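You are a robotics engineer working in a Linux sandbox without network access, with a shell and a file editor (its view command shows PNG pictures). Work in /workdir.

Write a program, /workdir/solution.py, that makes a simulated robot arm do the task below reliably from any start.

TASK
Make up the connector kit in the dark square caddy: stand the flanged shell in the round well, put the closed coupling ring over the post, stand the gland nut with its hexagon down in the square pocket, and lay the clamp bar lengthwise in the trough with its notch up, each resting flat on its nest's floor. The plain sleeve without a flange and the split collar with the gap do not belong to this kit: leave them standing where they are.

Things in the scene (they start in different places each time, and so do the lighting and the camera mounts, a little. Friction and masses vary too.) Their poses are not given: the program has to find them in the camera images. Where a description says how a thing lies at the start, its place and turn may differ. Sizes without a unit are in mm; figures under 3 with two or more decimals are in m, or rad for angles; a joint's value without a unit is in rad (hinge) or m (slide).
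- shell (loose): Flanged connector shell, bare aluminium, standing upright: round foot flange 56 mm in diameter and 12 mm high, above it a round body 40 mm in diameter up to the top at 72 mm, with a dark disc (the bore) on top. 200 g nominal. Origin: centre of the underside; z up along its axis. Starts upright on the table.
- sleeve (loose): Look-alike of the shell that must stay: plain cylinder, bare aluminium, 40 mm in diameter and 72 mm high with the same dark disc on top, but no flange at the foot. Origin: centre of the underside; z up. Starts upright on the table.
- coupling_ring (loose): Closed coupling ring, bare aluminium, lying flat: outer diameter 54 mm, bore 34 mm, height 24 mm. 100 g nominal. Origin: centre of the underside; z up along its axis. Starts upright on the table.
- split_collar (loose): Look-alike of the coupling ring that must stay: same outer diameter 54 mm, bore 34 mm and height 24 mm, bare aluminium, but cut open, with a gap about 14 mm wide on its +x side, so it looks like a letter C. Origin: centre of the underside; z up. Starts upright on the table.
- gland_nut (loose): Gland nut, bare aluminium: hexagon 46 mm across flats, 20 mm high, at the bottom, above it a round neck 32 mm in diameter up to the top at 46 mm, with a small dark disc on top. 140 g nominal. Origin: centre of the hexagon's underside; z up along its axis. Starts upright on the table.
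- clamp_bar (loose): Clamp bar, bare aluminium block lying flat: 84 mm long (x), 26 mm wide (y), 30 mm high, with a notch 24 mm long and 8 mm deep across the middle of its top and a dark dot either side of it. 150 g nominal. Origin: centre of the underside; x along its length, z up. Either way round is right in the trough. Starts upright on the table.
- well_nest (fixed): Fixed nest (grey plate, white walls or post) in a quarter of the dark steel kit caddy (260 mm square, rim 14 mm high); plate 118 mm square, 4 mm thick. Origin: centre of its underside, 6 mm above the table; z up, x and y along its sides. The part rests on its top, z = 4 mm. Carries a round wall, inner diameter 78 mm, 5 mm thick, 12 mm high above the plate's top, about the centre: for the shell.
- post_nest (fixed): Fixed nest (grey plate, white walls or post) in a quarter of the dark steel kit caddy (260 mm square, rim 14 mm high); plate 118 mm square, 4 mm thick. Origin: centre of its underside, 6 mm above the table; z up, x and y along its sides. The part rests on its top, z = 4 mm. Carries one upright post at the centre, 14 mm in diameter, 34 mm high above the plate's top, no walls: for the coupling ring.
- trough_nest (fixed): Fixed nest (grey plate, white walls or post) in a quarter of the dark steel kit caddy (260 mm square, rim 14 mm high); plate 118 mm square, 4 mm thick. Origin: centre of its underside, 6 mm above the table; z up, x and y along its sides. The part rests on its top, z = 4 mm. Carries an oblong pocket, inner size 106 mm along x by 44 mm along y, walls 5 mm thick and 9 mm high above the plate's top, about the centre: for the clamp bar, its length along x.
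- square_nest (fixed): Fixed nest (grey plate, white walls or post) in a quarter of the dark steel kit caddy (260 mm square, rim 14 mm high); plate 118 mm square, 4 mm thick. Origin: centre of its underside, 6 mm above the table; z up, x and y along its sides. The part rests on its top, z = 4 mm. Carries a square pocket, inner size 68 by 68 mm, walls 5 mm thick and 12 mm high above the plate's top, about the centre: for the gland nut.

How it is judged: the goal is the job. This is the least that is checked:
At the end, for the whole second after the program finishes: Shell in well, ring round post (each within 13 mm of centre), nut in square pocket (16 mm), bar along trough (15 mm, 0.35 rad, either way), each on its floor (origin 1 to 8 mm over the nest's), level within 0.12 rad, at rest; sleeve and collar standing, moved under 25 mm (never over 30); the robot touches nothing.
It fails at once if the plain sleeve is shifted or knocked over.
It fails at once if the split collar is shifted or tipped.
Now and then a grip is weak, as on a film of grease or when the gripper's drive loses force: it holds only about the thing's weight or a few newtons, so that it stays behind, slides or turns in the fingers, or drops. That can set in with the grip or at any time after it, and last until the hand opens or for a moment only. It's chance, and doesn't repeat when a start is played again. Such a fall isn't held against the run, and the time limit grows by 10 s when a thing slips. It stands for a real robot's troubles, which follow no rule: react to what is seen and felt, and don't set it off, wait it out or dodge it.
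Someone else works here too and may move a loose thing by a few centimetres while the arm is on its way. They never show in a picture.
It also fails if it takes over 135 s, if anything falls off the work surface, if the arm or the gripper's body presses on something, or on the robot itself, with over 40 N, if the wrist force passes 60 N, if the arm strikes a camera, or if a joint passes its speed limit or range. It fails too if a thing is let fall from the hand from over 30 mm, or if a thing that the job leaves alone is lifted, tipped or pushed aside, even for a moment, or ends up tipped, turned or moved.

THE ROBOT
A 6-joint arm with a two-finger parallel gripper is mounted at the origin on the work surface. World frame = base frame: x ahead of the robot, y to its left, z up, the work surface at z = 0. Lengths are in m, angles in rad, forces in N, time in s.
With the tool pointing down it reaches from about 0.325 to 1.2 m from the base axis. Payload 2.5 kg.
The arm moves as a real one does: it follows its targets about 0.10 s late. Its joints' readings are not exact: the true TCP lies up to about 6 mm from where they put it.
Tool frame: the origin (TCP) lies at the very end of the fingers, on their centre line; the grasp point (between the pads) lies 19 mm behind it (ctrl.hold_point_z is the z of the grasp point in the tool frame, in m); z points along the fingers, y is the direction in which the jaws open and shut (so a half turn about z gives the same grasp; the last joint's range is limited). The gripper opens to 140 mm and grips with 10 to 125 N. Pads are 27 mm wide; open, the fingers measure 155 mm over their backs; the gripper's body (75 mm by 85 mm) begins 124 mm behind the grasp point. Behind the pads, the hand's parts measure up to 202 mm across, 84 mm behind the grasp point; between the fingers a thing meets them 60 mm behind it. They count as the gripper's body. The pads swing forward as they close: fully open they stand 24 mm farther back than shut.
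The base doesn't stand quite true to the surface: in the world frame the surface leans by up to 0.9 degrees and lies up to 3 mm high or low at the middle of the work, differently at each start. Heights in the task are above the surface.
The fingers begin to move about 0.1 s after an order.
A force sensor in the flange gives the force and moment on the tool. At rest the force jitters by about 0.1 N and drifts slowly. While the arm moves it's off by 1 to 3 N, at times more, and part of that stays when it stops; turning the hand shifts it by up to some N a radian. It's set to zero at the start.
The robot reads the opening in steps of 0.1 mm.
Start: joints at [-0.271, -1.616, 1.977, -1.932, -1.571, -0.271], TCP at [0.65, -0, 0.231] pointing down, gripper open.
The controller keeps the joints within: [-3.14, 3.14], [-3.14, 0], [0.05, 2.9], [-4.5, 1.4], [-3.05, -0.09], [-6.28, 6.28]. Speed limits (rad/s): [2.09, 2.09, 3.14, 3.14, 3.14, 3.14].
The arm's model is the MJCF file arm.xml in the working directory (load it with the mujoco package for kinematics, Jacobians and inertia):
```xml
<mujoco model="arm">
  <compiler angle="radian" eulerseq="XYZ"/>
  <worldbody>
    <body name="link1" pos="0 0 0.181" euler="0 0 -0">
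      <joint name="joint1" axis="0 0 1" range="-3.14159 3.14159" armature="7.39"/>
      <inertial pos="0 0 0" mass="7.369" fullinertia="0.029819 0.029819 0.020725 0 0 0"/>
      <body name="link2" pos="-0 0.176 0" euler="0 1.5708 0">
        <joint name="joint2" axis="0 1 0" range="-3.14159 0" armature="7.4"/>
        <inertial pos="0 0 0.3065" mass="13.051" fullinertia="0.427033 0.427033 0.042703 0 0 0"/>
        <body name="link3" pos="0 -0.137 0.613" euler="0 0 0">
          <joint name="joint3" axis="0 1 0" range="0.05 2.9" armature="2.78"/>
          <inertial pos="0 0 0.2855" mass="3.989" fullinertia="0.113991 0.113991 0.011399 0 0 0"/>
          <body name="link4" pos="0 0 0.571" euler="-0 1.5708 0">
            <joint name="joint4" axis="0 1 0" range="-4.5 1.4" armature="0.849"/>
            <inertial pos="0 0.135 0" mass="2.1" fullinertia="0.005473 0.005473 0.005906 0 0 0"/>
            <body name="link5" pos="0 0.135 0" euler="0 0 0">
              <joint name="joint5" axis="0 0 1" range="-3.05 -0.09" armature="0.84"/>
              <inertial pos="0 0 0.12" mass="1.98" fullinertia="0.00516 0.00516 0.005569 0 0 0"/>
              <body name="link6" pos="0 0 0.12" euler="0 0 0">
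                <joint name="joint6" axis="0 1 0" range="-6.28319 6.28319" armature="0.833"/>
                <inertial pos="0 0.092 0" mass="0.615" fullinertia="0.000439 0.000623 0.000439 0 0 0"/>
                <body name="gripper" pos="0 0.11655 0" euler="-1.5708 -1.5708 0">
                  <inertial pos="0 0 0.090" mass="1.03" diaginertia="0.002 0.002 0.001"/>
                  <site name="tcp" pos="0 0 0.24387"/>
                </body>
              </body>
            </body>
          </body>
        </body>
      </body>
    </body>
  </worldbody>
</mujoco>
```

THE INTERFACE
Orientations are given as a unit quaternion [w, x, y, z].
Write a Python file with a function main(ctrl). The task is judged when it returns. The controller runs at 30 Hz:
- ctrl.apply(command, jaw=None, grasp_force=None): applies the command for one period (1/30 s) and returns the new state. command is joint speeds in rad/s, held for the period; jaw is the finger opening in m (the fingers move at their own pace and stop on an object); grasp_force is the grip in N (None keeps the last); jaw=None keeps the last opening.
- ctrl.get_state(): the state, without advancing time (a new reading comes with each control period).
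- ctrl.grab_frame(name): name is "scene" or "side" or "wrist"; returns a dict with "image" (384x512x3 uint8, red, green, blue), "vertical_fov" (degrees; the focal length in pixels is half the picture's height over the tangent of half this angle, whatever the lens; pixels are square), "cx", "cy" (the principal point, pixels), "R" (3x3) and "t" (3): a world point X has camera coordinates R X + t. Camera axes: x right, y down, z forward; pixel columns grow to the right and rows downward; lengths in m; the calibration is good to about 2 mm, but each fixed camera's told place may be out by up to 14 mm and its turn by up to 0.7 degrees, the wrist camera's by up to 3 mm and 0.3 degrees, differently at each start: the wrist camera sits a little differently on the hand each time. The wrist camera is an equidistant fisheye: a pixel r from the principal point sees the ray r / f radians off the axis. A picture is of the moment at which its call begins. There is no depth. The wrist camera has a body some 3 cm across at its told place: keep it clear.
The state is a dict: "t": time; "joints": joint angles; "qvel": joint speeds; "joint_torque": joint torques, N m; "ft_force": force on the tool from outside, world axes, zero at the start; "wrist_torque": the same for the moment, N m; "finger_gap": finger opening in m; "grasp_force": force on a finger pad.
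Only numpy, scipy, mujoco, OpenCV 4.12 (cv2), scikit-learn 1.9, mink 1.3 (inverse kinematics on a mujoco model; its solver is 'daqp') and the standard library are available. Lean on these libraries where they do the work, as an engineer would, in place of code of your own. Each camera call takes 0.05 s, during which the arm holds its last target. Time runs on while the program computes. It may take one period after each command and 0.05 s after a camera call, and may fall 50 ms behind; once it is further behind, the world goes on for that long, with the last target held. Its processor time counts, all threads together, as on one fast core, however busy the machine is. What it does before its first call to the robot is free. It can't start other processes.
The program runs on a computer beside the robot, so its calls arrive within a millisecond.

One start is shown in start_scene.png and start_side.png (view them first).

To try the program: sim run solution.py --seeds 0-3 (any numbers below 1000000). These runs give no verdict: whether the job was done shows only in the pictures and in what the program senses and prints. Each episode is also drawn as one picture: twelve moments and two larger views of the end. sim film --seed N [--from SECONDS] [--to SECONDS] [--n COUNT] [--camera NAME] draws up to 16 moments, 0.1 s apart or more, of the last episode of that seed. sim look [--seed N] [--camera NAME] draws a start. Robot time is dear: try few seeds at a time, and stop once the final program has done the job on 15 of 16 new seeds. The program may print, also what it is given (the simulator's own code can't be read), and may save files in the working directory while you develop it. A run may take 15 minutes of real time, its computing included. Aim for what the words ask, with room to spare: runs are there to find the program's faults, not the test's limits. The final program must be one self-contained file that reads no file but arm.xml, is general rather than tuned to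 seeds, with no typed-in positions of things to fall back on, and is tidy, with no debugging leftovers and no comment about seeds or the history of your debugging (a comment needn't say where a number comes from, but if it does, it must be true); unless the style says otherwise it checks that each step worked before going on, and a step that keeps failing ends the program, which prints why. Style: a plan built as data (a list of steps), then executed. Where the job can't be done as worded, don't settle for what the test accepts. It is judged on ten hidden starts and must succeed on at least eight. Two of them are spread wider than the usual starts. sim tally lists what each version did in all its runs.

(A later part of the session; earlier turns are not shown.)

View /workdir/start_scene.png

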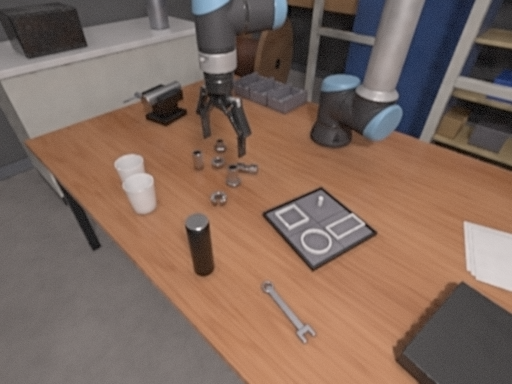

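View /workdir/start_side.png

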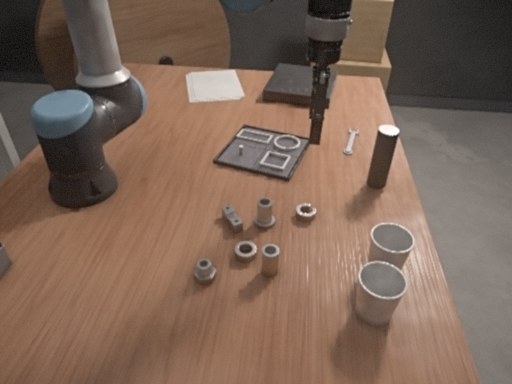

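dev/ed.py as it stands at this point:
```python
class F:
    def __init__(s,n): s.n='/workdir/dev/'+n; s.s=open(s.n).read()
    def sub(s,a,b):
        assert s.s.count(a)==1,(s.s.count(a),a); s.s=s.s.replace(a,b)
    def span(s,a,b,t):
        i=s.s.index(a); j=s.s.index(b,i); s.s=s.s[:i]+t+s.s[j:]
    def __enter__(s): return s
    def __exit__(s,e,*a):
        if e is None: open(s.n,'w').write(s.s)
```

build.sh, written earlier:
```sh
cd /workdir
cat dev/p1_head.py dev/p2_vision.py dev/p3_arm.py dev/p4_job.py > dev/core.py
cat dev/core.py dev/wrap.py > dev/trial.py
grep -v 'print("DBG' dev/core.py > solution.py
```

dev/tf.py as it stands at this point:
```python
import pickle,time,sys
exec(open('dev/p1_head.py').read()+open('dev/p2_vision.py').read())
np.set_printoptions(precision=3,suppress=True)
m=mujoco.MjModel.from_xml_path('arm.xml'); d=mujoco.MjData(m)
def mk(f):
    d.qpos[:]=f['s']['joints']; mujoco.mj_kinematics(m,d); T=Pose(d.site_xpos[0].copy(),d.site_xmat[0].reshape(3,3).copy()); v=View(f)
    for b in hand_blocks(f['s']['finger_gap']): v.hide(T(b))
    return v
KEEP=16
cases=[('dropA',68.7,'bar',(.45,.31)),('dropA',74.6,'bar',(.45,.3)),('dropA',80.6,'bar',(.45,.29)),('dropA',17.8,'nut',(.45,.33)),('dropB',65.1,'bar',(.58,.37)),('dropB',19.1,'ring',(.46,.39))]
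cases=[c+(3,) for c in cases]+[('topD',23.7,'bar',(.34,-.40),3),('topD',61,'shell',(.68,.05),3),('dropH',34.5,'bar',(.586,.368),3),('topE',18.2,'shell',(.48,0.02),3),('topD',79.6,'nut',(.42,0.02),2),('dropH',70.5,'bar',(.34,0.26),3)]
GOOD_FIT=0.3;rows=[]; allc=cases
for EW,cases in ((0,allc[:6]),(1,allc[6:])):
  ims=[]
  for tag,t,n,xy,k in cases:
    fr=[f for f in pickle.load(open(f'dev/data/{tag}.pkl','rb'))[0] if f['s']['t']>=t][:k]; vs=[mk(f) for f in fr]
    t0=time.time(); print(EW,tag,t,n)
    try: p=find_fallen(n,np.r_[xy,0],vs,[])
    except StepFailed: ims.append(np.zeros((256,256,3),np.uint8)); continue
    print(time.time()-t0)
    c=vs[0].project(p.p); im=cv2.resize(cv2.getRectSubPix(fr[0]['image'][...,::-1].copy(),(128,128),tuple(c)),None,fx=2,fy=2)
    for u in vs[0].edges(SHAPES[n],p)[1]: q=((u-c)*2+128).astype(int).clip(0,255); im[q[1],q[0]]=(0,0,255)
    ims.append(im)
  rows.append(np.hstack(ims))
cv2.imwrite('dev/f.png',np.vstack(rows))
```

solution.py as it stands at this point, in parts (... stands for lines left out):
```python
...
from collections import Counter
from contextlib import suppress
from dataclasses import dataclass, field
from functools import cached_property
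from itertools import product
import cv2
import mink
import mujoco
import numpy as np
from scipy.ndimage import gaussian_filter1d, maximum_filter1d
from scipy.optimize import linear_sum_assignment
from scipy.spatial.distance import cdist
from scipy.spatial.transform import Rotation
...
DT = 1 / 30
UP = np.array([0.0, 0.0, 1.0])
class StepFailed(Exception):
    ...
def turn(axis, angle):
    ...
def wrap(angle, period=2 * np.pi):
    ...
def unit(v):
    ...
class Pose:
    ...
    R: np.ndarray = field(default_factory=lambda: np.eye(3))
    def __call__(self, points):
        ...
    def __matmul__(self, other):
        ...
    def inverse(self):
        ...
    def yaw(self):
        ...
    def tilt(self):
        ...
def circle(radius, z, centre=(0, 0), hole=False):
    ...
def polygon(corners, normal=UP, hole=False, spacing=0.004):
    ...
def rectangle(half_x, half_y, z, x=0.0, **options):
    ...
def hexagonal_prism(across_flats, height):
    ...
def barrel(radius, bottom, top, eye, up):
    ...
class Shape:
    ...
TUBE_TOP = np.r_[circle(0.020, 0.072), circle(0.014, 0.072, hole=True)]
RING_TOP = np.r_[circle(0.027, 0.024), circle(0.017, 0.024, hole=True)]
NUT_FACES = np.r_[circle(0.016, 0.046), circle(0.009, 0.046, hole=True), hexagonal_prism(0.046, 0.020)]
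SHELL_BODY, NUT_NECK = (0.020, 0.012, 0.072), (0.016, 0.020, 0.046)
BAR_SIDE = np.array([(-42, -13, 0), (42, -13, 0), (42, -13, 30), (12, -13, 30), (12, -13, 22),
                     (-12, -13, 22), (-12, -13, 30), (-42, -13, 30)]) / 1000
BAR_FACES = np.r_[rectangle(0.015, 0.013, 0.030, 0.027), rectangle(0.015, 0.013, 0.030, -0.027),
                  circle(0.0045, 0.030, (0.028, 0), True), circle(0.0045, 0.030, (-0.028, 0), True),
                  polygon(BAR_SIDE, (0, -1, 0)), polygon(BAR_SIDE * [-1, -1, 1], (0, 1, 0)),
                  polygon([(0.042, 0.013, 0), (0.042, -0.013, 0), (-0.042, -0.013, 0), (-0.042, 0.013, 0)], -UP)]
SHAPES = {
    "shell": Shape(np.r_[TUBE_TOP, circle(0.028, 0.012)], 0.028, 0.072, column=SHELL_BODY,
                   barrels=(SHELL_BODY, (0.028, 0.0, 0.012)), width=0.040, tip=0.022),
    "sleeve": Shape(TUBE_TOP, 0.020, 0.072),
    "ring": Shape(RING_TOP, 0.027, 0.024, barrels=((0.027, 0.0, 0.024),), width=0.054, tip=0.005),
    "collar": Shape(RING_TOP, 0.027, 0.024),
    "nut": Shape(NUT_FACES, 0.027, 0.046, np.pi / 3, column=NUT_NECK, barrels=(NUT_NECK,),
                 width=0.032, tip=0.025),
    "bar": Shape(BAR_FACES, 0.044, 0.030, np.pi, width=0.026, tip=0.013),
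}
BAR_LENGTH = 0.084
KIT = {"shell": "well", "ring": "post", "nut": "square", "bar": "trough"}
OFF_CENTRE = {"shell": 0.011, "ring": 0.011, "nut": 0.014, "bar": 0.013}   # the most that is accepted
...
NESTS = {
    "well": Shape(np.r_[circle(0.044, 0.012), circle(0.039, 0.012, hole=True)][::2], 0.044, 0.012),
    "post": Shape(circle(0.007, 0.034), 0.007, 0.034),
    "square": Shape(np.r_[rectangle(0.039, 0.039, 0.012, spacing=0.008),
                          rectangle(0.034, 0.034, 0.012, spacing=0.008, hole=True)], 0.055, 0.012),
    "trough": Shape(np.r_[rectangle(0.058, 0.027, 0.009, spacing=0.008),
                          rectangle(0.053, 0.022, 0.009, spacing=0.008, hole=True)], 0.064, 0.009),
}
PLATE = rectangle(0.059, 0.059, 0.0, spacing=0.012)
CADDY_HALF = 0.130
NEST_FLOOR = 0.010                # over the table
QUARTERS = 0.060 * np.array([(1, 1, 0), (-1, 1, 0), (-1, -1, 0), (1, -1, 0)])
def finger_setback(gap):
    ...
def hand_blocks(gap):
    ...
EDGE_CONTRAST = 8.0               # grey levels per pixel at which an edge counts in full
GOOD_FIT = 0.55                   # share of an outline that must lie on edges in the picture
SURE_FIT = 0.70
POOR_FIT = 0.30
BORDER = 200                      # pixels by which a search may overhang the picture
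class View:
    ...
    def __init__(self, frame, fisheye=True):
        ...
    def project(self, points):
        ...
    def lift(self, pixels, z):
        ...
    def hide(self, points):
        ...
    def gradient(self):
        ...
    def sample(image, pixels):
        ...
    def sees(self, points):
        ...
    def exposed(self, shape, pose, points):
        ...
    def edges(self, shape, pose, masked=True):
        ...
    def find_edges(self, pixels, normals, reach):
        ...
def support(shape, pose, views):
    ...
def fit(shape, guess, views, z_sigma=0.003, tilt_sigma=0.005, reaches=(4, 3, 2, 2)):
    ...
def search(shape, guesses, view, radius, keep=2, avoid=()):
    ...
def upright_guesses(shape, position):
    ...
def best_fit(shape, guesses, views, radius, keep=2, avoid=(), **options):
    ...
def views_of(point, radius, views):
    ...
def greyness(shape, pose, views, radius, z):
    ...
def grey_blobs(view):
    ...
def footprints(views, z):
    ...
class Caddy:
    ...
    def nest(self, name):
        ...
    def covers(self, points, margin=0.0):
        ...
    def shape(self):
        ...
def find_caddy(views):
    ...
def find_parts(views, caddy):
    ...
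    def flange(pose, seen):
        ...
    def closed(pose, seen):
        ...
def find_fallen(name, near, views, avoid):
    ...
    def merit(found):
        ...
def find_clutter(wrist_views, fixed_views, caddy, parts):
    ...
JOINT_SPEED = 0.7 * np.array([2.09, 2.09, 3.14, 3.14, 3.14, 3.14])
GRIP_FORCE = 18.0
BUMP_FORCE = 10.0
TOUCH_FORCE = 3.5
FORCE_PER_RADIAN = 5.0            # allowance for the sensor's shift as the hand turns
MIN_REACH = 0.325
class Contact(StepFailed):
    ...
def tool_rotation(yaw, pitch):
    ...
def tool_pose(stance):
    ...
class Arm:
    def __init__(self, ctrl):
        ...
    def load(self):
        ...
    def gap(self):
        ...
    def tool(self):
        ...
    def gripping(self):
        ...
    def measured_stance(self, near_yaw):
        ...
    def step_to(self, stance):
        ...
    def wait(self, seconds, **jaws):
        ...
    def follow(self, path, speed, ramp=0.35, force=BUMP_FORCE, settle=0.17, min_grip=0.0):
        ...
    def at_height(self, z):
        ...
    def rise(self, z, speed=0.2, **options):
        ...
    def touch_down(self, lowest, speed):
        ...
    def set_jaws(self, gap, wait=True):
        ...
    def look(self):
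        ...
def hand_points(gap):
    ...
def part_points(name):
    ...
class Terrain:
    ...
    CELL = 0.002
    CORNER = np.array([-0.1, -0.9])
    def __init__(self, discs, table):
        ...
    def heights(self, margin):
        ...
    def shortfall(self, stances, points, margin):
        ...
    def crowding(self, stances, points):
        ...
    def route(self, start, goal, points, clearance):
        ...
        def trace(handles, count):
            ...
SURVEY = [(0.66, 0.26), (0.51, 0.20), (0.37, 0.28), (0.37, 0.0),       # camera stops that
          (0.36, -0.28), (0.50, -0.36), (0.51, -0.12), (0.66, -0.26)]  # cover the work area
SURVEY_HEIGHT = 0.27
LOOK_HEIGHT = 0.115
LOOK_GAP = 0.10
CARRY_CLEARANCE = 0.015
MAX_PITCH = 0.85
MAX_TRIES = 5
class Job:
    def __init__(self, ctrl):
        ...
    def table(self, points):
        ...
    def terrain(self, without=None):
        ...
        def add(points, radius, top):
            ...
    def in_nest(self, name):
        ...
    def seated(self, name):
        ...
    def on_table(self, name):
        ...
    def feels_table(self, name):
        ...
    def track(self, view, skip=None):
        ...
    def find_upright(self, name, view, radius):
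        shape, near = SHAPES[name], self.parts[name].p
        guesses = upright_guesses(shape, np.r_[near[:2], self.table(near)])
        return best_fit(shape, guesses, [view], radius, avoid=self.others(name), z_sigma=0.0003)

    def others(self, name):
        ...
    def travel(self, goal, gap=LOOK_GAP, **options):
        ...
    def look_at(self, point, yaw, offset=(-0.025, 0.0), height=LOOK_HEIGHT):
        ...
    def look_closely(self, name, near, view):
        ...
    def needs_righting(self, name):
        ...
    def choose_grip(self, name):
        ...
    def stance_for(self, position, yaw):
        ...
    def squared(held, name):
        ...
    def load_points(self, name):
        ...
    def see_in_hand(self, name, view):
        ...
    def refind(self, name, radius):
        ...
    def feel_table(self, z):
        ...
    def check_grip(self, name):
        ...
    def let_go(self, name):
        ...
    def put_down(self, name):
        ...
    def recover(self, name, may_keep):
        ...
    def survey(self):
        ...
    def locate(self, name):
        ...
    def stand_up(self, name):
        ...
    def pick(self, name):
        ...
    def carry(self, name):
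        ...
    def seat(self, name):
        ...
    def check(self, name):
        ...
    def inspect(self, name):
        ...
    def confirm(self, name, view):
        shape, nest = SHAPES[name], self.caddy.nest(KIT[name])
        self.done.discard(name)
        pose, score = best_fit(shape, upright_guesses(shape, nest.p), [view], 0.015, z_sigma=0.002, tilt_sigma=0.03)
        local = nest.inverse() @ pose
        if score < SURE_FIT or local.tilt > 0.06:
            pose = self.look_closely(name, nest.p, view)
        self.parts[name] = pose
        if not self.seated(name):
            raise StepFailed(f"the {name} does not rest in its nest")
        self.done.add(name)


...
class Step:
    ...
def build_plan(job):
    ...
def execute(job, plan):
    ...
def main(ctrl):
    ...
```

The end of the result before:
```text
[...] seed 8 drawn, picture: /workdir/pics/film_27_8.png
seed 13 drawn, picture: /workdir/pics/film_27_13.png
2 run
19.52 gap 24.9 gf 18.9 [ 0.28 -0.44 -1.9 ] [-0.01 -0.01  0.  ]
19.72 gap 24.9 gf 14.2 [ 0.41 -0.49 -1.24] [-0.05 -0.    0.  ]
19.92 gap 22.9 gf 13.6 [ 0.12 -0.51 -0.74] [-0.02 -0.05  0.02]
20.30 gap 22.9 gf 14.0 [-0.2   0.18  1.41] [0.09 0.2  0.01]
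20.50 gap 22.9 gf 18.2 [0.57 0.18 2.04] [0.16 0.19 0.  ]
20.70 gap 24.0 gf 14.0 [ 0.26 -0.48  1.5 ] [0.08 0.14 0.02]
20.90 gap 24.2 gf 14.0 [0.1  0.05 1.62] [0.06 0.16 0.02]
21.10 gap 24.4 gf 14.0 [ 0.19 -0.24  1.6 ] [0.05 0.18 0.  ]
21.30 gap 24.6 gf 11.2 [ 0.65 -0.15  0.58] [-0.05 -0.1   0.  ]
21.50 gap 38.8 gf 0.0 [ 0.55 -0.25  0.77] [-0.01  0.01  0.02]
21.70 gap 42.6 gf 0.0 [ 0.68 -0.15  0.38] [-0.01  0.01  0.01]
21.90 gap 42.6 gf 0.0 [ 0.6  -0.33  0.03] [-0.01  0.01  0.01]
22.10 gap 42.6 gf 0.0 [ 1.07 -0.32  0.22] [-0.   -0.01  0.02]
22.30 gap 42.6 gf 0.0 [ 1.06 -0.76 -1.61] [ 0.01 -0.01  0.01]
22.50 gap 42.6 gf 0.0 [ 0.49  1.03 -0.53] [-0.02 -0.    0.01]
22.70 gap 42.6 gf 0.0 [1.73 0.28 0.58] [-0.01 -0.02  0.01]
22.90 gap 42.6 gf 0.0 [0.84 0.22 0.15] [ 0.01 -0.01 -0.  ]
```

```bash
cd /workdir; sed -n '1,/---- the job/p' solution.py; awk 'length>110{print FILENAME": "NR": "length}' solution.py; grep -n -i -E "dbg|seed" solution.py
```

```text
"""Make up the connector kit: four parts into their nests, two look-alikes left standing.

Things are found by fitting the outlines of their upward faces to wrist-camera pictures.
The plan is a list of steps (see build_plan); each step checks its own result, and a step
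that fails sends the plan back to picking that part.
"""
from collections import Counter
from contextlib import suppress
from dataclasses import dataclass, field
from functools import cached_property
from itertools import product

import cv2
import mink
import mujoco
import numpy as np
from scipy.ndimage import gaussian_filter1d, maximum_filter1d
from scipy.optimize import linear_sum_assignment
from scipy.spatial.distance import cdist
from scipy.spatial.transform import Rotation

cv2.setNumThreads(1)

DT = 1 / 30
UP = np.array([0.0, 0.0, 1.0])


class StepFailed(Exception):
    """A step did not have the effect it should have had."""


# ---------------------------------------------------------------- geometry

def turn(axis, angle):
    return Rotation.from_euler(axis, angle).as_matrix()


def wrap(angle, period=2 * np.pi):
    return (angle + period / 2) % period - period / 2


def unit(v):
    return v / np.maximum(np.linalg.norm(v, axis=-1, keepdims=True), 1e-12)


@dataclass
class Pose:
    p: np.ndarray
    R: np.ndarray = field(default_factory=lambda: np.eye(3))

    def __call__(self, points):
        return np.asarray(points) @ self.R.T + self.p

    def __matmul__(self, other):
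        return Pose(self(other.p), self.R @ other.R)

    def inverse(self):
        return Pose(-self.p @ self.R, self.R.T)

    @property
    def yaw(self):
        return np.arctan2(self.R[1, 0], self.R[0, 0])

    @property
    def tilt(self):
        return np.arccos(np.clip(self.R[2, 2], -1, 1))


def circle(radius, z, centre=(0, 0), hole=False):
    """Outline samples of a round face: rows of point, direction out of the face, normal."""
    angles = np.linspace(0, 2 * np.pi, max(18, int(radius / 0.0006)), endpoint=False)
    out = np.c_[np.cos(angles), np.sin(angles), 0 * angles]
    return np.c_[radius * out + [*centre, z], -out if hole else out, np.tile(UP, (len(out), 1))]


def polygon(corners, normal=UP, hole=False, spacing=0.004):
    """Outline samples of a flat face whose corners run anticlockwise about its normal."""
    corners, rows = np.asarray(corners, float), []
    for a, b in zip(corners, np.roll(corners, -1, axis=0)):
        count = max(1, round(np.linalg.norm(b - a) / spacing))
        out = unit(np.cross(b - a, normal)) * (-1 if hole else 1)
        rows += [[*(a + (b - a) * (i + 0.5) / count), *out, *normal] for i in range(count)]
    return np.array(rows)


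def rectangle(half_x, half_y, z, x=0.0, **options):
    signs = [(1, 1), (-1, 1), (-1, -1), (1, -1)]
    return polygon([(x + i * half_x, j * half_y, z) for i, j in signs], **options)


def hexagonal_prism(across_flats, height):
    """Outlines of the top and the six sides."""
    angles = np.arange(6) * np.pi / 3
    low = np.c_[np.cos(angles), np.sin(angles), 0 * angles] * across_flats / 3 ** 0.5
    sides = [polygon([a, b, b + height * UP, a + height * UP], unit(a + b))
             for a, b in zip(low, np.roll(low, -1, axis=0))]
    return np.vstack([polygon(low + height * UP), *sides])


def barrel(radius, bottom, top, eye, up):
    """Outline of a lying cylinder seen from the eye: its flanks and the band that mirrors the ceiling."""
    toward = unit(eye * [1, 1, 0])
    middle = unit(toward + unit(up * [1, 1, 0]))
    rows = []
    for side in (-1, 1):
        flank, across = side * np.cross(UP, toward), side * np.cross(UP, middle)
        for radial, out, normal in ((flank, flank, toward), (0.87 * middle + 0.5 * across, across, middle)):
            rows += [[*(radius * radial + z * UP), *out, *normal] for z in np.arange(bottom + 0.003, top, 0.005)]
    for z, out in [(top, UP)] + [(bottom, -UP)] * (bottom == 0):
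        rows += [[*row[:3], *out, *row[3:6]] for row in circle(radius, z) if row[3:6] @ middle > 0.6]
    return np.array(rows)


@dataclass
class Shape:
    outline: np.ndarray           # edges of the flat faces
    radius: float = 0.0           # of the footprint
    height: float = 0.0
    period: float = 0.0           # turn about z that gives the same shape; 0 if round
    column: tuple = None          # radius, bottom and top of a body that hides lower edges
    barrels: tuple = ()           # likewise for the round sides, which show once it has toppled
    width: float = 0.0            # between the pads
    tip: float = 0.0              # height of the fingertips over the underside when gripping


TUBE_TOP = np.r_[circle(0.020, 0.072), circle(0.014, 0.072, hole=True)]
RING_TOP = np.r_[circle(0.027, 0.024), circle(0.017, 0.024, hole=True)]
NUT_FACES = np.r_[circle(0.016, 0.046), circle(0.009, 0.046, hole=True), hexagonal_prism(0.046, 0.020)]
SHELL_BODY, NUT_NECK = (0.020, 0.012, 0.072), (0.016, 0.020, 0.046)
BAR_SIDE = np.array([(-42, -13, 0), (42, -13, 0), (42, -13, 30), (12, -13, 30), (12, -13, 22),
                     (-12, -13, 22), (-12, -13, 30), (-42, -13, 30)]) / 1000
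BAR_FACES = np.r_[rectangle(0.015, 0.013, 0.030, 0.027), rectangle(0.015, 0.013, 0.030, -0.027),
                  circle(0.0045, 0.030, (0.028, 0), True), circle(0.0045, 0.030, (-0.028, 0), True),
                  polygon(BAR_SIDE, (0, -1, 0)), polygon(BAR_SIDE * [-1, -1, 1], (0, 1, 0)),
                  polygon([(0.042, 0.013, 0), (0.042, -0.013, 0), (-0.042, -0.013, 0), (-0.042, 0.013, 0)], -UP)]
SHAPES = {
    "shell": Shape(np.r_[TUBE_TOP, circle(0.028, 0.012)], 0.028, 0.072, column=SHELL_BODY,
                   barrels=(SHELL_BODY, (0.028, 0.0, 0.012)), width=0.040, tip=0.022),
    "sleeve": Shape(TUBE_TOP, 0.020, 0.072),
    "ring": Shape(RING_TOP, 0.027, 0.024, barrels=((0.027, 0.0, 0.024),), width=0.054, tip=0.005),
    "collar": Shape(RING_TOP, 0.027, 0.024),
    "nut": Shape(NUT_FACES, 0.027, 0.046, np.pi / 3, column=NUT_NECK, barrels=(NUT_NECK,),
                 width=0.032, tip=0.025),
    "bar": Shape(BAR_FACES, 0.044, 0.030, np.pi, width=0.026, tip=0.013),
}
BAR_LENGTH = 0.084
KIT = {"shell": "well", "ring": "post", "nut": "square", "bar": "trough"}
OFF_CENTRE = {"shell": 0.011, "ring": 0.011, "nut": 0.014, "bar": 0.013}   # the most that is accepted

# Nests have their origin at the centre of their floor.
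NESTS = {
    "well": Shape(np.r_[circle(0.044, 0.012), circle(0.039, 0.012, hole=True)][::2], 0.044, 0.012),
    "post": Shape(circle(0.007, 0.034), 0.007, 0.034),
    "square": Shape(np.r_[rectangle(0.039, 0.039, 0.012, spacing=0.008),
                          rectangle(0.034, 0.034, 0.012, spacing=0.008, hole=True)], 0.055, 0.012),
    "trough": Shape(np.r_[rectangle(0.058, 0.027, 0.009, spacing=0.008),
                          rectangle(0.053, 0.022, 0.009, spacing=0.008, hole=True)], 0.064, 0.009),
}
PLATE = rectangle(0.059, 0.059, 0.0, spacing=0.012)
CADDY_HALF = 0.130
NEST_FLOOR = 0.010                # over the table
QUARTERS = 0.060 * np.array([(1, 1, 0), (-1, 1, 0), (-1, -1, 0), (1, -1, 0)])


def finger_setback(gap):
    """How far the fingertips stand behind the TCP at this opening."""
    return 0.1 - np.sqrt(0.1 ** 2 - (gap / 2 - 0.005) ** 2)


def hand_blocks(gap):
    """Convex pieces of the hand, each as points in the tool frame."""
    g, back = gap / 2, finger_setback(gap)
    pieces = [  # pairs of cross-sections: distance behind the TCP, inner y, outer y, half width
        [(back, g, g + 0.008, 0.0135), (back + 0.068, g, g + 0.012, 0.0135)],
        [(back + 0.045, g + 0.004, g + 0.020, 0.0135), (back + 0.070, g + 0.004, g + 0.036, 0.0135)],
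        [(back + 0.060, g + 0.008, g + 0.036, 0.016), (0.150, 0.006, 0.078, 0.016)],
        [(0.150, 0.0, 0.078, 0.010), (0.160, 0.0, 0.078, 0.010)],
    ]
    return [np.array([(i * half, side * y, -h) for h, *ys, half in piece for y in ys for i in (-1, 1)])
            for piece in pieces for side in (-1, 1)]


# ---------------------------------------------------------------- vision

EDGE_CONTRAST = 8.0               # grey levels per pixel at which an edge counts in full
GOOD_FIT = 0.55                   # share of an outline that must lie on edges in the picture
SURE_FIT = 0.70
POOR_FIT = 0.30
BORDER = 200                      # pixels by which a search may overhang the picture


class View:
    """One calibrated picture. Wood is dark in blue, so edges are taken from that channel."""

    def __init__(self, frame, fisheye=True):
        self.R, self.t = np.array(frame["R"]), np.array(frame["t"])
        self.eye = -self.R.T @ self.t
        self.centre = np.array([frame["cx"], frame["cy"]])
        self.fisheye = fisheye
        self.either_way = False   # whether a face may also be darker than what lies behind it
        image = cv2.GaussianBlur(frame["image"].astype(np.float32), (0, 0), 0.7)
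        self.focal = image.shape[0] / 2 / np.tan(np.radians(frame["vertical_fov"]) / 2)
        self.blue = np.ascontiguousarray(image[..., 2])
        ratio = (self.blue + 1) / (image[..., 0] + 1)
        wood = np.percentile(ratio[::8, ::8], 25)
        self.grey = np.clip((ratio - wood) / (0.95 - wood), 0, 1)   # 0 on wood, 1 on metal
        self.clear = np.zeros(self.blue.shape, np.float32)
        self.clear[4:-4, 4:-4] = 1

    def project(self, points):
        c = np.asarray(points) @ self.R.T + self.t
        off_axis = np.maximum(np.hypot(c[..., 0], c[..., 1]), 1e-9)
        scale = (np.arctan2(off_axis, c[..., 2]) / off_axis if self.fisheye
                 else 1 / np.maximum(c[..., 2], 1e-3))
        return self.centre + self.focal * scale[..., None] * c[..., :2]

    def lift(self, pixels, z):
        """The world points at height z that these fisheye pixels show."""
        d = (np.asarray(pixels) - self.centre) / self.focal
        angle = np.linalg.norm(d, axis=-1, keepdims=True)
        rays = np.concatenate([d * np.sinc(angle / np.pi), np.cos(angle)], axis=-1) @ self.R
        return self.eye + rays * (z - self.eye[2]) / rays[..., 2:]

    def hide(self, points):
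        """Mark what lies behind the convex hull of these points as not to be seen."""
        hull = cv2.convexHull(np.round(self.project(points)).astype(np.int32))
        cv2.fillConvexPoly(self.clear, hull, 0)
        cv2.polylines(self.clear, [hull], True, 0, 5)

    @cached_property
    def gradient(self):
        """Edge directions, of unit length where the contrast is full, inside a blank border."""
        slope = np.dstack([cv2.Sobel(self.blue, -1, 1, 0), cv2.Sobel(self.blue, -1, 0, 1)]) / 8
        slope *= (self.clear / np.maximum(np.linalg.norm(slope, axis=2), EDGE_CONTRAST))[..., None]
        return cv2.copyMakeBorder(slope, *[BORDER] * 4, cv2.BORDER_CONSTANT)

    @staticmethod
    def sample(image, pixels):
        grid = np.atleast_2d(pixels).astype(np.float32)
        values = cv2.remap(image, grid if grid.ndim == 3 else grid[None], None, cv2.INTER_LINEAR)
        return values.reshape(np.shape(pixels)[:-1])

    def sees(self, points):
        return self.sample(self.clear, self.project(points)) > 0.99

    def exposed(self, shape, pose, points):
        """Which of these points, given in the shape's frame, its own column does not hide."""
        if shape.column is None:
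            return np.ones(len(points), bool)
        radius, bottom, top = shape.column
        rays = unit(pose.inverse()(self.eye) - points)
        steps = points[:, None] + rays[:, None] * np.linspace(0.004, 0.08, 20)[:, None]
        inside = ((np.hypot(steps[..., 0], steps[..., 1]) < radius + 0.001)
                  & (steps[..., 2] > bottom) & (steps[..., 2] < top))
        return ~inside.any(axis=1)

    def edges(self, shape, pose, masked=True):
        """The outline that should show: world points, pixels and outward picture normals."""
        rows, toppled = shape.outline, pose.tilt > 0.7
        rows = rows[rows[:, 6:] @ pose.R[2] > (-0.3 if toppled else 0.35)]
        rows = rows[self.exposed(shape, pose, rows[:, :3])]
        if toppled:
            rows = np.vstack([rows] + [barrel(*b, pose.inverse()(self.eye), pose.R[2]) for b in shape.barrels])
        points, out, normal = pose(rows[:, :3]), rows[:, 3:6] @ pose.R.T, rows[:, 6:] @ pose.R.T
        keep = np.sum(normal * unit(self.eye - points), axis=1) > 0.15
        if masked:
            keep &= self.sees(points)
        points, along = points[keep], np.cross(out[keep], normal[keep])
        pixels = self.project(points)
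        tangent = unit(self.project(points + 1e-4 * along) - pixels)
        return points, pixels, np.c_[tangent[:, 1], -tangent[:, 0]]

    def find_edges(self, pixels, normals, reach):
        """Offset and strength of the best bright-to-dark step along each normal."""
        steps = np.arange(-reach - 1, reach + 1.1, 0.5)
        profile = self.sample(self.blue, pixels[:, None] + normals[:, None] * steps[:, None])
        fall = profile[:, :-2] - profile[:, 2:]
        if self.either_way:
            fall = np.maximum(fall, -0.7 * fall)
        steps = steps[2:-2]
        best = np.argmax(fall[:, 1:-1] * np.exp(-0.5 * (steps / reach) ** 2), axis=1)
        before, peak, after = (fall[np.arange(len(best)), best + i] for i in range(3))
        shift = np.clip(0.5 * (after - before) / np.maximum(2 * peak - before - after, 1e-3), -1, 1)
        return steps[best] + 0.5 * shift, np.clip(peak / EDGE_CONTRAST, 0, 1)


def support(shape, pose, views):
    """The share of the visible outline that lies on edges in the pictures."""
    hits = []
    for view in views:
        _, pixels, normals = view.edges(shape, pose)
        if len(pixels):
            offset, strength = view.find_edges(pixels, normals, 2.5)
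            hits.extend(strength * np.exp(-0.5 * (offset / 1.2) ** 2))
    return np.sum(hits) / max(len(hits), 0.3 * np.sum(shape.outline[:, 8] > 0))


def fit(shape, guess, views, z_sigma=0.003, tilt_sigma=0.005, reaches=(4, 3, 2, 2)):
    """Refine a pose by robust least squares on edges; returns the pose and its support.

    The sigmas say how far height and tilt may differ from the guess. A seventh unknown
    takes up the glare by which bright faces look larger than they are.
    """
    prior = 1 / np.array([0.05, 0.05, z_sigma, tilt_sigma, tilt_sigma,
                          1.0 if shape.period or guess.tilt > 0.2 else 1e-3, 0.3])
    pose, state = guess, np.zeros(7)
    for reach in reaches:
        rows, errors = [np.diag(prior)], [-prior * state]
        for view in views:
            points, pixels, normals = view.edges(shape, pose)
            if len(points) == 0:
                continue
            offset, strength = view.find_edges(pixels, normals, reach)
            offset -= state[6]
            moved = view.project(points[:, None] + 1e-4 * np.eye(3)) - pixels[:, None]
            slope = np.einsum("nij,nj->ni", moved, normals) / 1e-4
            weight = strength / np.sqrt(1 + (3 * offset / reach) ** 2)
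            rows.append(weight[:, None] * np.c_[slope, np.cross(points - pose.p, slope), offset ** 0])
< truncated lines 319-463 >
...linalg.norm(pose.p[:2] - p) > 0.04 for p in taken):
            families[name].append((pose, seen))
            taken.append(pose.p[:2])
    for name, count in {"sleeve": 2, "ring": 2, "nut": 1, "bar": 1}.items():
        if len(families[name]) < count:
            raise StepFailed(f"found {len(families[name])} of {count} parts shaped like the {name}")

    def flange(pose, seen):
        return np.median(greyness(SHAPES["shell"], pose, seen, 0.025, 0.012))

    def closed(pose, seen):
        return np.sort(greyness(SHAPES["ring"], pose, seen, 0.022, 0.024))[:2].mean()

    parts = {"nut": families["nut"][0][0], "bar": families["bar"][0][0]}
    for family, mark, names in (("sleeve", flange, ("sleeve", "shell")), ("ring", closed, ("collar", "ring"))):
        pair = sorted(((mark(*f), f[0]) for f in families[family][:2]), key=lambda m: m[0])
        if not pair[1][0] - pair[0][0] > 0.2:
            raise StepFailed(f"cannot tell the {names[1]} from the {names[0]}")
        parts.update(zip(names, (pose for _, pose in pair)))
    return parts


def find_fallen(name, near, views, avoid):
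    """The pose of a part that may have landed anyhow near a point of the table."""
    shape = SHAPES[name]
    if name == "bar":
        turns = [turn("xz", (roll, yaw)) for roll in [*np.linspace(-1.5, 1.5, 11), np.pi]
                 for yaw in np.arange(0, np.pi, np.pi / 18)]
    else:
        turns = [turn("zyz", (spin, tilt, heading))
                 for tilt, count in ((0, 1), (0.3, 8), (0.6, 12), (1.0, 18), (1.35, 24), (1.7, 24))
                 for heading in np.arange(count) * 2 * np.pi / count
                 for spin in np.arange(0, shape.period or 0.1, np.pi / 6)]
    middle, top = Pose(shape.height / 2 * UP), Pose(shape.height * UP)
    guesses = [Pose(near + middle.p + 0.012 * UP, R) @ middle.inverse() for R in turns]
    for view in views:
        view.either_way = True

    def merit(found):
        """A part's plain underside fits easily, and is the side least likely to end up on top."""
        pose, score = found
        return score - 0.12 * (pose.tilt > (1.75 if name == "bar" else 2.0))

    rough = [fit(shape, pose, views[:1], z_sigma=0.005, tilt_sigma=0.1, reaches=(5, 3, 2))
             for pose in search(shape, guesses, views[0], 0.10, 60, avoid)]
    best = max((fit(shape, pose, views, z_sigma=0.02, tilt_sigma=0.3, reaches=(6, 5, 4, 3, 2, 2))
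                for pose, _ in sorted(rough, key=merit)[-10:]), key=merit, default=(guesses[0], 0.0))
    # Highlights make false edges close to the true ones, so try the neighbouring poses too.
    nudges = [Pose(shift) for shift in 0.006 * np.r_[np.eye(3), -np.eye(3)]]
    nudges += [pivot @ Pose(0 * UP, turn(axis, angle)) @ pivot.inverse() for axis in "xy"
               for pivot, angles in ((top, (-0.5, -0.2, 0.2, 0.5)), (middle, (-np.pi / 2, np.pi / 2, np.pi)))
               for angle in angles]
    for _ in range(2):
        tries = [fit(shape, best[0] @ nudge, views, z_sigma=0.005, tilt_sigma=0.1) for nudge in nudges]
        best = max([best] + tries, key=merit)
    pose, score = best
    if score < (0.5 if pose.tilt > 1 else GOOD_FIT):   # a lying part mirrors the table
        raise StepFailed(f"the {name} was not found")
    return pose


def find_clutter(wrist_views, fixed_views, caddy, parts):
    """Other things on the table, as discs (x, y, radius, top): space that no picture shows as wood."""
    xs, ys, zs = np.arange(0.3, 1.05, 0.012), np.arange(-0.7, 0.7, 0.012), np.arange(0.04, 0.23, 0.015)
    cells = np.array(list(product(xs, ys)))
    cells = cells[~caddy.covers(cells, 0.03)]
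    for pose in parts.values():
        cells = cells[np.linalg.norm(cells - pose.p[:2], axis=1) > 0.055]
    points = np.concatenate([np.c_[cells, np.full(len(cells), z)] for z in zs])
    sightings = np.zeros(len(points))
    for view in fixed_views + wrist_views:
        slack = 5 if view.fisheye else 17
        solid = cv2.dilate(((view.grey > 0.55) | (view.blue < 30)).astype(np.uint8), np.ones((slack, slack)))
        size = np.array(solid.shape[::-1])
        u, v = np.clip(np.round(view.project(points)), 0, size - 1).astype(int).T
        seen = view.clear[v, u] > 0
        keep = ~seen | (solid[v, u] > 0)
        points, sightings = points[keep], (sightings + seen * view.fisheye)[keep]
    tops = {(x, y): z for x, y, z in points[sightings > 1]}
    discs = np.array([(x, y, 0.008, z + 0.01) for (x, y), z in tops.items()]).reshape(-1, 4)
    return discs[(cdist(discs[:, :2], discs[:, :2]) < 0.026).sum(axis=1) > 4]   # without specks


# ---------------------------------------------------------------- arm
# A stance is x, y, z of the TCP, the hand's yaw, and its pitch about the jaws' axis.

JOINT_SPEED = 0.7 * np.array([2.09, 2.09, 3.14, 3.14, 3.14, 3.14])
GRIP_FORCE = 18.0
BUMP_FORCE = 10.0
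TOUCH_FORCE = 3.5
FORCE_PER_RADIAN = 5.0            # allowance for the sensor's shift as the hand turns
MIN_REACH = 0.325


class Contact(StepFailed):
    """The wrist felt more force than the move allows."""


def tool_rotation(yaw, pitch):
    angles = np.stack(np.broadcast_arrays(yaw, pitch, np.pi), axis=-1)
    return Rotation.from_euler("ZYX", angles.reshape(-1, 3)).as_matrix().reshape(*angles.shape, 3)


def tool_pose(stance):
    return Pose(np.array(stance[:3]), tool_rotation(stance[3], stance[4]))


class Arm:
    def __init__(self, ctrl):
        self.ctrl = ctrl
        model = mujoco.MjModel.from_xml_path("arm.xml")
        self.target, self.measured = mink.Configuration(model), mink.Configuration(model)
        self.task = mink.FrameTask("tcp", "site", position_cost=1.0, orientation_cost=1.0)
        self.limits = [mink.ConfigurationLimit(model)]
        self.state = ctrl.get_state()
        self.target.update(np.array(self.state["joints"]))
        self.stance = self.measured_stance(0.0)
        self.held_width = None    # the opening at which a part is gripped
        self.touching = False     # whether the last move ended in contact
        self.unloaded = np.zeros(3)

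    @property
    def load(self):
        """The wrist force over what it read when the hand last stood free."""
        return np.linalg.norm(self.state["ft_force"] - self.unloaded)

    @property
    def gap(self):
        return self.state["finger_gap"]

    @property
    def tool(self):
        self.measured.update(np.array(self.state["joints"]))
        frame = self.measured.get_transform_frame_to_world("tcp", "site")
        return Pose(frame.translation(), frame.rotation().as_matrix())

    @property
    def gripping(self):
        return self.held_width is not None and abs(self.gap - self.held_width) < 0.003

    def measured_stance(self, near_yaw):
        tool = self.tool
        return np.r_[tool.p, near_yaw + wrap(tool.yaw - near_yaw), -np.arcsin(tool.R[2, 0])]

    def step_to(self, stance):
        """Command a stance for one control period, or for more if a joint would be too fast."""
        pose, before = tool_pose(stance), self.target.q
        self.task.set_target(mink.SE3.from_rotation_and_translation(mink.SO3.from_matrix(pose.R), pose.p))
        for _ in range(2):
            velocity = mink.solve_ik(self.target, [self.task], DT, "daqp", 1e-8, limits=self.limits)
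            self.target.integrate_inplace(velocity, DT)
        speeds = (self.target.q - before) / DT
        periods = max(1, int(np.ceil(np.max(np.abs(speeds) / JOINT_SPEED))))
        for _ in range(periods):
            self.state = self.ctrl.apply(speeds / periods)
        self.stance = np.array(stance)

    def wait(self, seconds, **jaws):
        for _ in range(round(seconds / DT)):
            self.state = self.ctrl.apply(np.zeros(6), **jaws)

    def follow(self, path, speed, ramp=0.35, force=BUMP_FORCE, settle=0.17, min_grip=0.0):
        """Run smoothly along a list of stances; stop at once on contact or if the grip is lost."""
        path = np.vstack([self.stance, path])
        legs = np.diff(path, axis=0)
        times = np.r_[0, np.cumsum(np.maximum(np.linalg.norm(legs[:, :3], axis=1) / speed,
                                              np.abs(legs[:, 3:]).max(axis=1) / 1.5) + 1e-6)]
        pace = np.convolve(np.ones(int(times[-1] / DT) + 1), np.hanning(int(ramp / DT) + 3)[1:-1])
        clock = np.r_[np.cumsum(pace) / pace.sum(), np.ones(round(settle / DT))] * times[-1]
        if not self.touching:
            self.unloaded = self.state["ft_force"].copy()
        limit, self.touching = force + self.load, False
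        for stance in np.transpose([np.interp(clock, times, column) for column in path.T]):
            self.step_to(stance)
            trouble = None
            if self.load > limit + FORCE_PER_RADIAN * np.abs(stance - path[0])[3:].sum():
                self.touching, trouble = True, Contact("the hand met something")
            elif self.held_width is not None and not self.gripping:
                trouble = StepFailed("the part slipped out of the fingers")
            elif self.state["grasp_force"] < min_grip:
                trouble = StepFailed("the grip went weak")
            if trouble:
                self.step_to(self.measured_stance(self.stance[3]))   # take back the target's lead
                self.wait(0.15)
                raise trouble

    def at_height(self, z):
        return np.r_[self.stance[:2], z, self.stance[3:]]

    def rise(self, z, speed=0.2, **options):
        if z > self.stance[2] + 0.001:
            self.follow([self.at_height(z)], speed, **options)

    def touch_down(self, lowest, speed):
        """Creep down until the wrist feels contact; False if there is none above the lowest height."""
        try:
            self.follow([self.at_height(lowest)], speed, ramp=0.1, force=TOUCH_FORCE)
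        except Contact:
            self.step_to(self.at_height(self.stance[2] + 0.0005))
            return True
        return False

    def set_jaws(self, gap, wait=True):
        """Move the fingers until they get there or stop on something."""
        self.held_width = None
        self.wait(DT, jaw=gap, grasp_force=GRIP_FORCE)
        gaps = []
        while wait and len(gaps) < 60 and (len(gaps) < 8 or np.ptp(gaps[-4:]) > 0.0004):
            self.wait(DT)
            gaps.append(self.gap)

    def look(self):
        view = View(self.ctrl.grab_frame("wrist"))
        self.state = self.ctrl.get_state()
        tool = self.tool
        for block in hand_blocks(self.gap):
            view.hide(tool(block))
        return view


# ---------------------------------------------------------------- keeping clear

def hand_points(gap):
    """Points all through the hand and its camera, in the tool frame."""
    corners = np.array(list(product((-1, 1), repeat=3)))
    body = corners * [0.0375, 0.045, 0.03] - [0, 0, 0.173]
    camera = corners * 0.02 + [0.064, -0.014, -0.225]
    grid = np.array(list(product(np.linspace(-1, 1, 3), repeat=3)))
    blend = np.prod(1 + grid[:, None] * corners, axis=2) / 8
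    return np.vstack([blend @ block for block in hand_blocks(gap) + [body, camera]])


def part_points(name):
    """Points round a part's underside and top, in its own frame."""
    shape = SHAPES[name]
    if name == "bar":
        rim = rectangle(0.042, 0.013, 0, spacing=0.012)[:, :3]
    else:
        rim = circle(shape.radius, 0)[::3, :3]
    top = rim * (shape.column[0] / shape.radius if shape.column else 1) + shape.height * UP
    return np.vstack([rim, top])


class Terrain:
    """A height map of the table and what stands on it, each thing grown by a margin."""
    CELL = 0.002
    CORNER = np.array([-0.1, -0.9])

    def __init__(self, discs, table):
        self.discs, self.table, self.maps = discs[np.argsort(discs[:, 3])], table, {}

    def heights(self, margin):
        if margin not in self.maps:
            grid = np.full((700, 900), -1, np.float32)
            for x, y, radius, top in self.discs:
                row, column = np.round(([x, y] - self.CORNER) / self.CELL).astype(int).tolist()
                cv2.circle(grid, (column, row), round((radius + margin) / self.CELL), top, -1)
            self.maps[margin] = grid
        return self.maps[margin]

    def shortfall(self, stances, points, margin):
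        """How far each stance must rise for these tool points to clear everything."""
        rotations = tool_rotation(stances[..., 3], stances[..., 4])
        world = points @ np.swapaxes(rotations, -1, -2) + stances[..., None, :3]
        grid = self.heights(margin)
        cells = np.clip(((world[..., :2] - self.CORNER) / self.CELL + 0.5).astype(int),
                        0, np.array(grid.shape) - 1)
        ground = np.maximum(grid[cells[..., 0], cells[..., 1]], self.table(world))
        return (ground - world[..., 2]).max(axis=-1)

    def crowding(self, stances, points):
        """A cost that grows as things come nearer; infinite where the hand does not fit."""
        costs = {0.002: np.inf, 0.005: 12, 0.008: 5, 0.012: 2, 0.018: 1, 0.03: 0.3}
        return sum(np.where(self.shortfall(stances, points, margin) > -0.002, cost, 0)
                   for margin, cost in costs.items())

    def route(self, start, goal, points, clearance):
        """The best of a family of curves from start to goal, raised only as far as it must be."""
        span, detours = goal - start, np.linspace(-0.24, 0.24, 9)
        side = np.r_[unit(np.array([-span[1], span[0]])), 0, 0, 0]
        bends = [(a * span + b * side) for a in (1 / 3, 0) for b in detours]
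        handles = np.array([(start, start + a, goal - span / 3 + b, goal) for a in bends
                            for b in np.outer(detours, side)])

        def trace(handles, count):
            u = np.linspace(0, 1, count)[:, None]
            weights = np.hstack([(1 - u) ** 3, 3 * u * (1 - u) ** 2, 3 * u ** 2 * (1 - u), u ** 3])
            curves = weights @ handles
            curves[..., 2:] = start[2:] + u * span[2:]
            return curves

        curves = trace(handles, 28)
        lengths = np.linalg.norm(np.gradient(curves[..., :2], axis=1), axis=2)
        tight, loose = (np.maximum(self.shortfall(curves, points[::2], m) + clearance, 0) for m in (0.014, 0.04))
        inside = np.maximum(MIN_REACH + 0.03 - np.linalg.norm(curves[..., :2], axis=2), 0)
        best = np.argmin(np.sum(lengths * (1 + 100 * tight + 30 * loose + 300 * inside), axis=1))
        path = trace(handles[best], int(lengths[best].sum() / 0.004) + 12)
        lift = np.maximum(self.shortfall(path, points, 0.012) + clearance, 0)
        path[:, 2] += gaussian_filter1d(maximum_filter1d(lift, 13), 3, truncate=2)
        return path


# ---------------------------------------------------------------- the job
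solution.py: 108: 113
solution.py: 135: 113
solution.py: 263: 111
solution.py: 327: 119
solution.py: 477: 111
solution.py: 756: 113
solution.py: 833: 112
solution.py: 903: 112
solution.py: 907: 116
solution.py: 1043: 111
solution.py: 1169: 116
```

```bash
cd /workdir/dev; python - <<'EOF'
from ed import F
with F('p1_head.py') as f:
    f.sub("outlines of their upward faces","outlines of their faces")
    f.sub("[::2], 0.044, 0.012)","[::2])"); f.sub("0.034), 0.007, 0.034)","0.034))")
    f.sub("hole=True)], 0.055, 0.012)","hole=True)])"); f.sub("hole=True)], 0.064, 0.009)","hole=True)])")
with F('p2_vision.py') as f:
    f.sub("            rows.append(weight[:, None] * np.c_[slope, np.cross(points - pose.p, slope), offset ** 0])",
          "            jacobian = np.c_[slope, np.cross(points - pose.p, slope), np.ones(len(points))]\n            rows.append(weight[:, None] * jacobian)")
with F('p4_job.py') as f:
    f.sub("        local = nest.inverse() @ pose\n        print(\"DBG check\", name, round(self.arm.state[\"t\"], 1), local.p * 1e3, round(local.tilt, 3), round(score, 2))\n        if score < SURE_FIT or local.tilt > 0.06:",
          "        print(\"DBG check\", name, round(self.arm.state[\"t\"], 1), round(score, 2))\n        if score < SURE_FIT or (nest.inverse() @ pose).tilt > 0.06:")
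    f.sub('''        shape = SHAPES[name]
        near = self.parts[name].p
''','''        shape, near = SHAPES[name], self.parts[name].p
''')
EOF
cd ..; sh dev/build.sh; md5sum solution.py; sim run solution.py --seeds 100-107 | cut -c1-200
```

```text
599bc4857bc1fce2b35575403093d2ea  solution.py
seed 100: ran (77.84 s, 3.59 s of it while the program computed)
  peaks (forces smoothed over 0.04 s; joint_speed as a share of its limit): {'wrist_N': 11.23, 'joint_speed': 0.63}
  printed:
    The kit is made up.
      shell: 0.6 mm from the centre of the well nest, tilted 0.01 rad
      ring: 0.3 mm from the centre of the post nest, tilted 0.02 rad
      nut: 1.4 mm from the centre of the square nest, tilted 0.02 rad
      bar: 1.2 mm from the centre of the trough nest, tilted 0.02 rad
seed 101: ran (95.4 s, 4.72 s of it while the program computed)
  peaks (forces smoothed over 0.04 s; joint_speed as a share of its limit): {'wrist_N': 10.25, 'joint_speed': 0.63}
  printed:
    At 36.8 s, pick failed: the shell slipped in the fingers.
    The kit is made up.
      shell: 0.6 mm from the centre of the well nest, tilted 0.01 rad
      ring: 0.8 mm from the centre of the post nest, tilted 0.01 rad
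      nut: 1.2 mm from the centre of the square nest, tilted 0.03 rad
      bar: 1.3 mm from the centre of the trough nest, tilted 0.00 rad
seed 102: ran (81.39 s, 3.11 s of it while the program computed)
  peaks (forces smoothed over 0.04 s; joint_speed as a share of its limit): {'wrist_N': 17.01, 'joint_speed': 0.63}; upsets: ['shell was moved 26 mm at 11.6 s']
  printed:
    The kit is made up.
      shell: 0.9 mm from the centre of the well nest, tilted 0.01 rad
      ring: 1.8 mm from the centre of the post nest, tilted 0.02 rad
      nut: 0.8 mm from the centre of the square nest, tilted 0.01 rad
      bar: 0.8 mm from the centre of the trough nest, tilted 0.02 rad
seed 103: ran (78.87 s, 2.72 s of it while the program computed)
  peaks (forces smoothed over 0.04 s; joint_speed as a share of its limit): {'wrist_N': 12.48, 'joint_speed': 0.63}; upsets: ['shell was moved 18 mm at 10.9 s']
  printed:
    The kit is made up.
      shell: 1.4 mm from the centre of the well nest, tilted 0.01 rad
      ring: 0.8 mm from the centre of the post nest, tilted 0.02 rad
      nut: 1.5 mm from the centre of the square nest, tilted 0.01 rad
      bar: 0.9 mm from the centre of the trough nest, tilted 0.02 rad
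seed 104: ran (86.55 s, 3.37 s of it while the program computed)
  peaks (forces smoothed over 0.04 s; joint_speed as a share of its limit): {'wrist_N': 16.31, 'joint_speed': 0.63}
  printed:
    At 34.5 s, pick failed: the ring slipped in the fingers.
    The kit is made up.
      shell: 0.3 mm from the centre of the well nest, tilted 0.00 rad
      ring: 0.4 mm from the centre of the post nest, tilted 0.02 rad
      nut: 1.0 mm from the centre of the square nest, tilted 0.02 rad
      bar: 0.1 mm from the centre of the trough nest, tilted 0.03 rad
seed 105: ran (74.52 s, 3.07 s of it while the program computed)
  peaks (forces smoothed over 0.04 s; joint_speed as a share of its limit): {'wrist_N': 8.43, 'joint_speed': 0.63}; upsets: ['shell was moved 29 mm at 11.6 s']
  printed:
    The kit is made up.
      shell: 1.7 mm from the centre of the well nest, tilted 0.01 rad
      ring: 1.9 mm from the centre of the post nest, tilted 0.02 rad
      nut: 0.7 mm from the centre of the square nest, tilted 0.04 rad
      bar: 2.1 mm from the centre of the trough nest, tilted 0.03 rad
seed 106: ran (76.36 s, 3.11 s of it while the program computed)
  peaks (forces smoothed over 0.04 s; joint_speed as a share of its limit): {'wrist_N': 14.26, 'joint_speed': 0.63}
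  printed:
    The kit is made up.
      shell: 2.3 mm from the centre of the well nest, tilted 0.01 rad
      ring: 1.3 mm from the centre of the post nest, tilted 0.03 rad
      nut: 1.8 mm from the centre of the square nest, tilted 0.01 rad
      bar: 1.5 mm from the centre of the trough nest, tilted 0.03 rad
seed 107: ran (78.83 s, 2.71 s of it while the program computed)
  peaks (forces smoothed over 0.04 s; joint_speed as a share of its limit): {'wrist_N': 7.66, 'joint_speed': 0.63}
  printed:
    The kit is made up.
      shell: 2.2 mm from the centre of the well nest, tilted 0.01 rad
      ring: 2.5 mm from the centre of the post nest, tilted 0.02 rad
      nut: 2.0 mm from the centre of the square nest, tilted 0.03 rad
      bar: 1.5 mm from the centre of the trough nest, tilted 0.01 rad
seed 100 drawn, picture: /workdir/pics/film_35_100.png
seed 101 drawn, picture: /workdir/pics/film_35_101.png
seed 102 drawn, picture: /workdir/pics/film_35_102.png
seed 103 drawn, picture: /workdir/pics/film_35_103.png
seed 104 drawn, picture: /workdir/pics/film_35_104.png
seed 105 drawn, picture: /workdir/pics/film_35_105.png
seed 106 drawn, picture: /workdir/pics/film_35_106.png
seed 107 drawn, picture: /workdir/pics/film_35_107.png
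8 run
```

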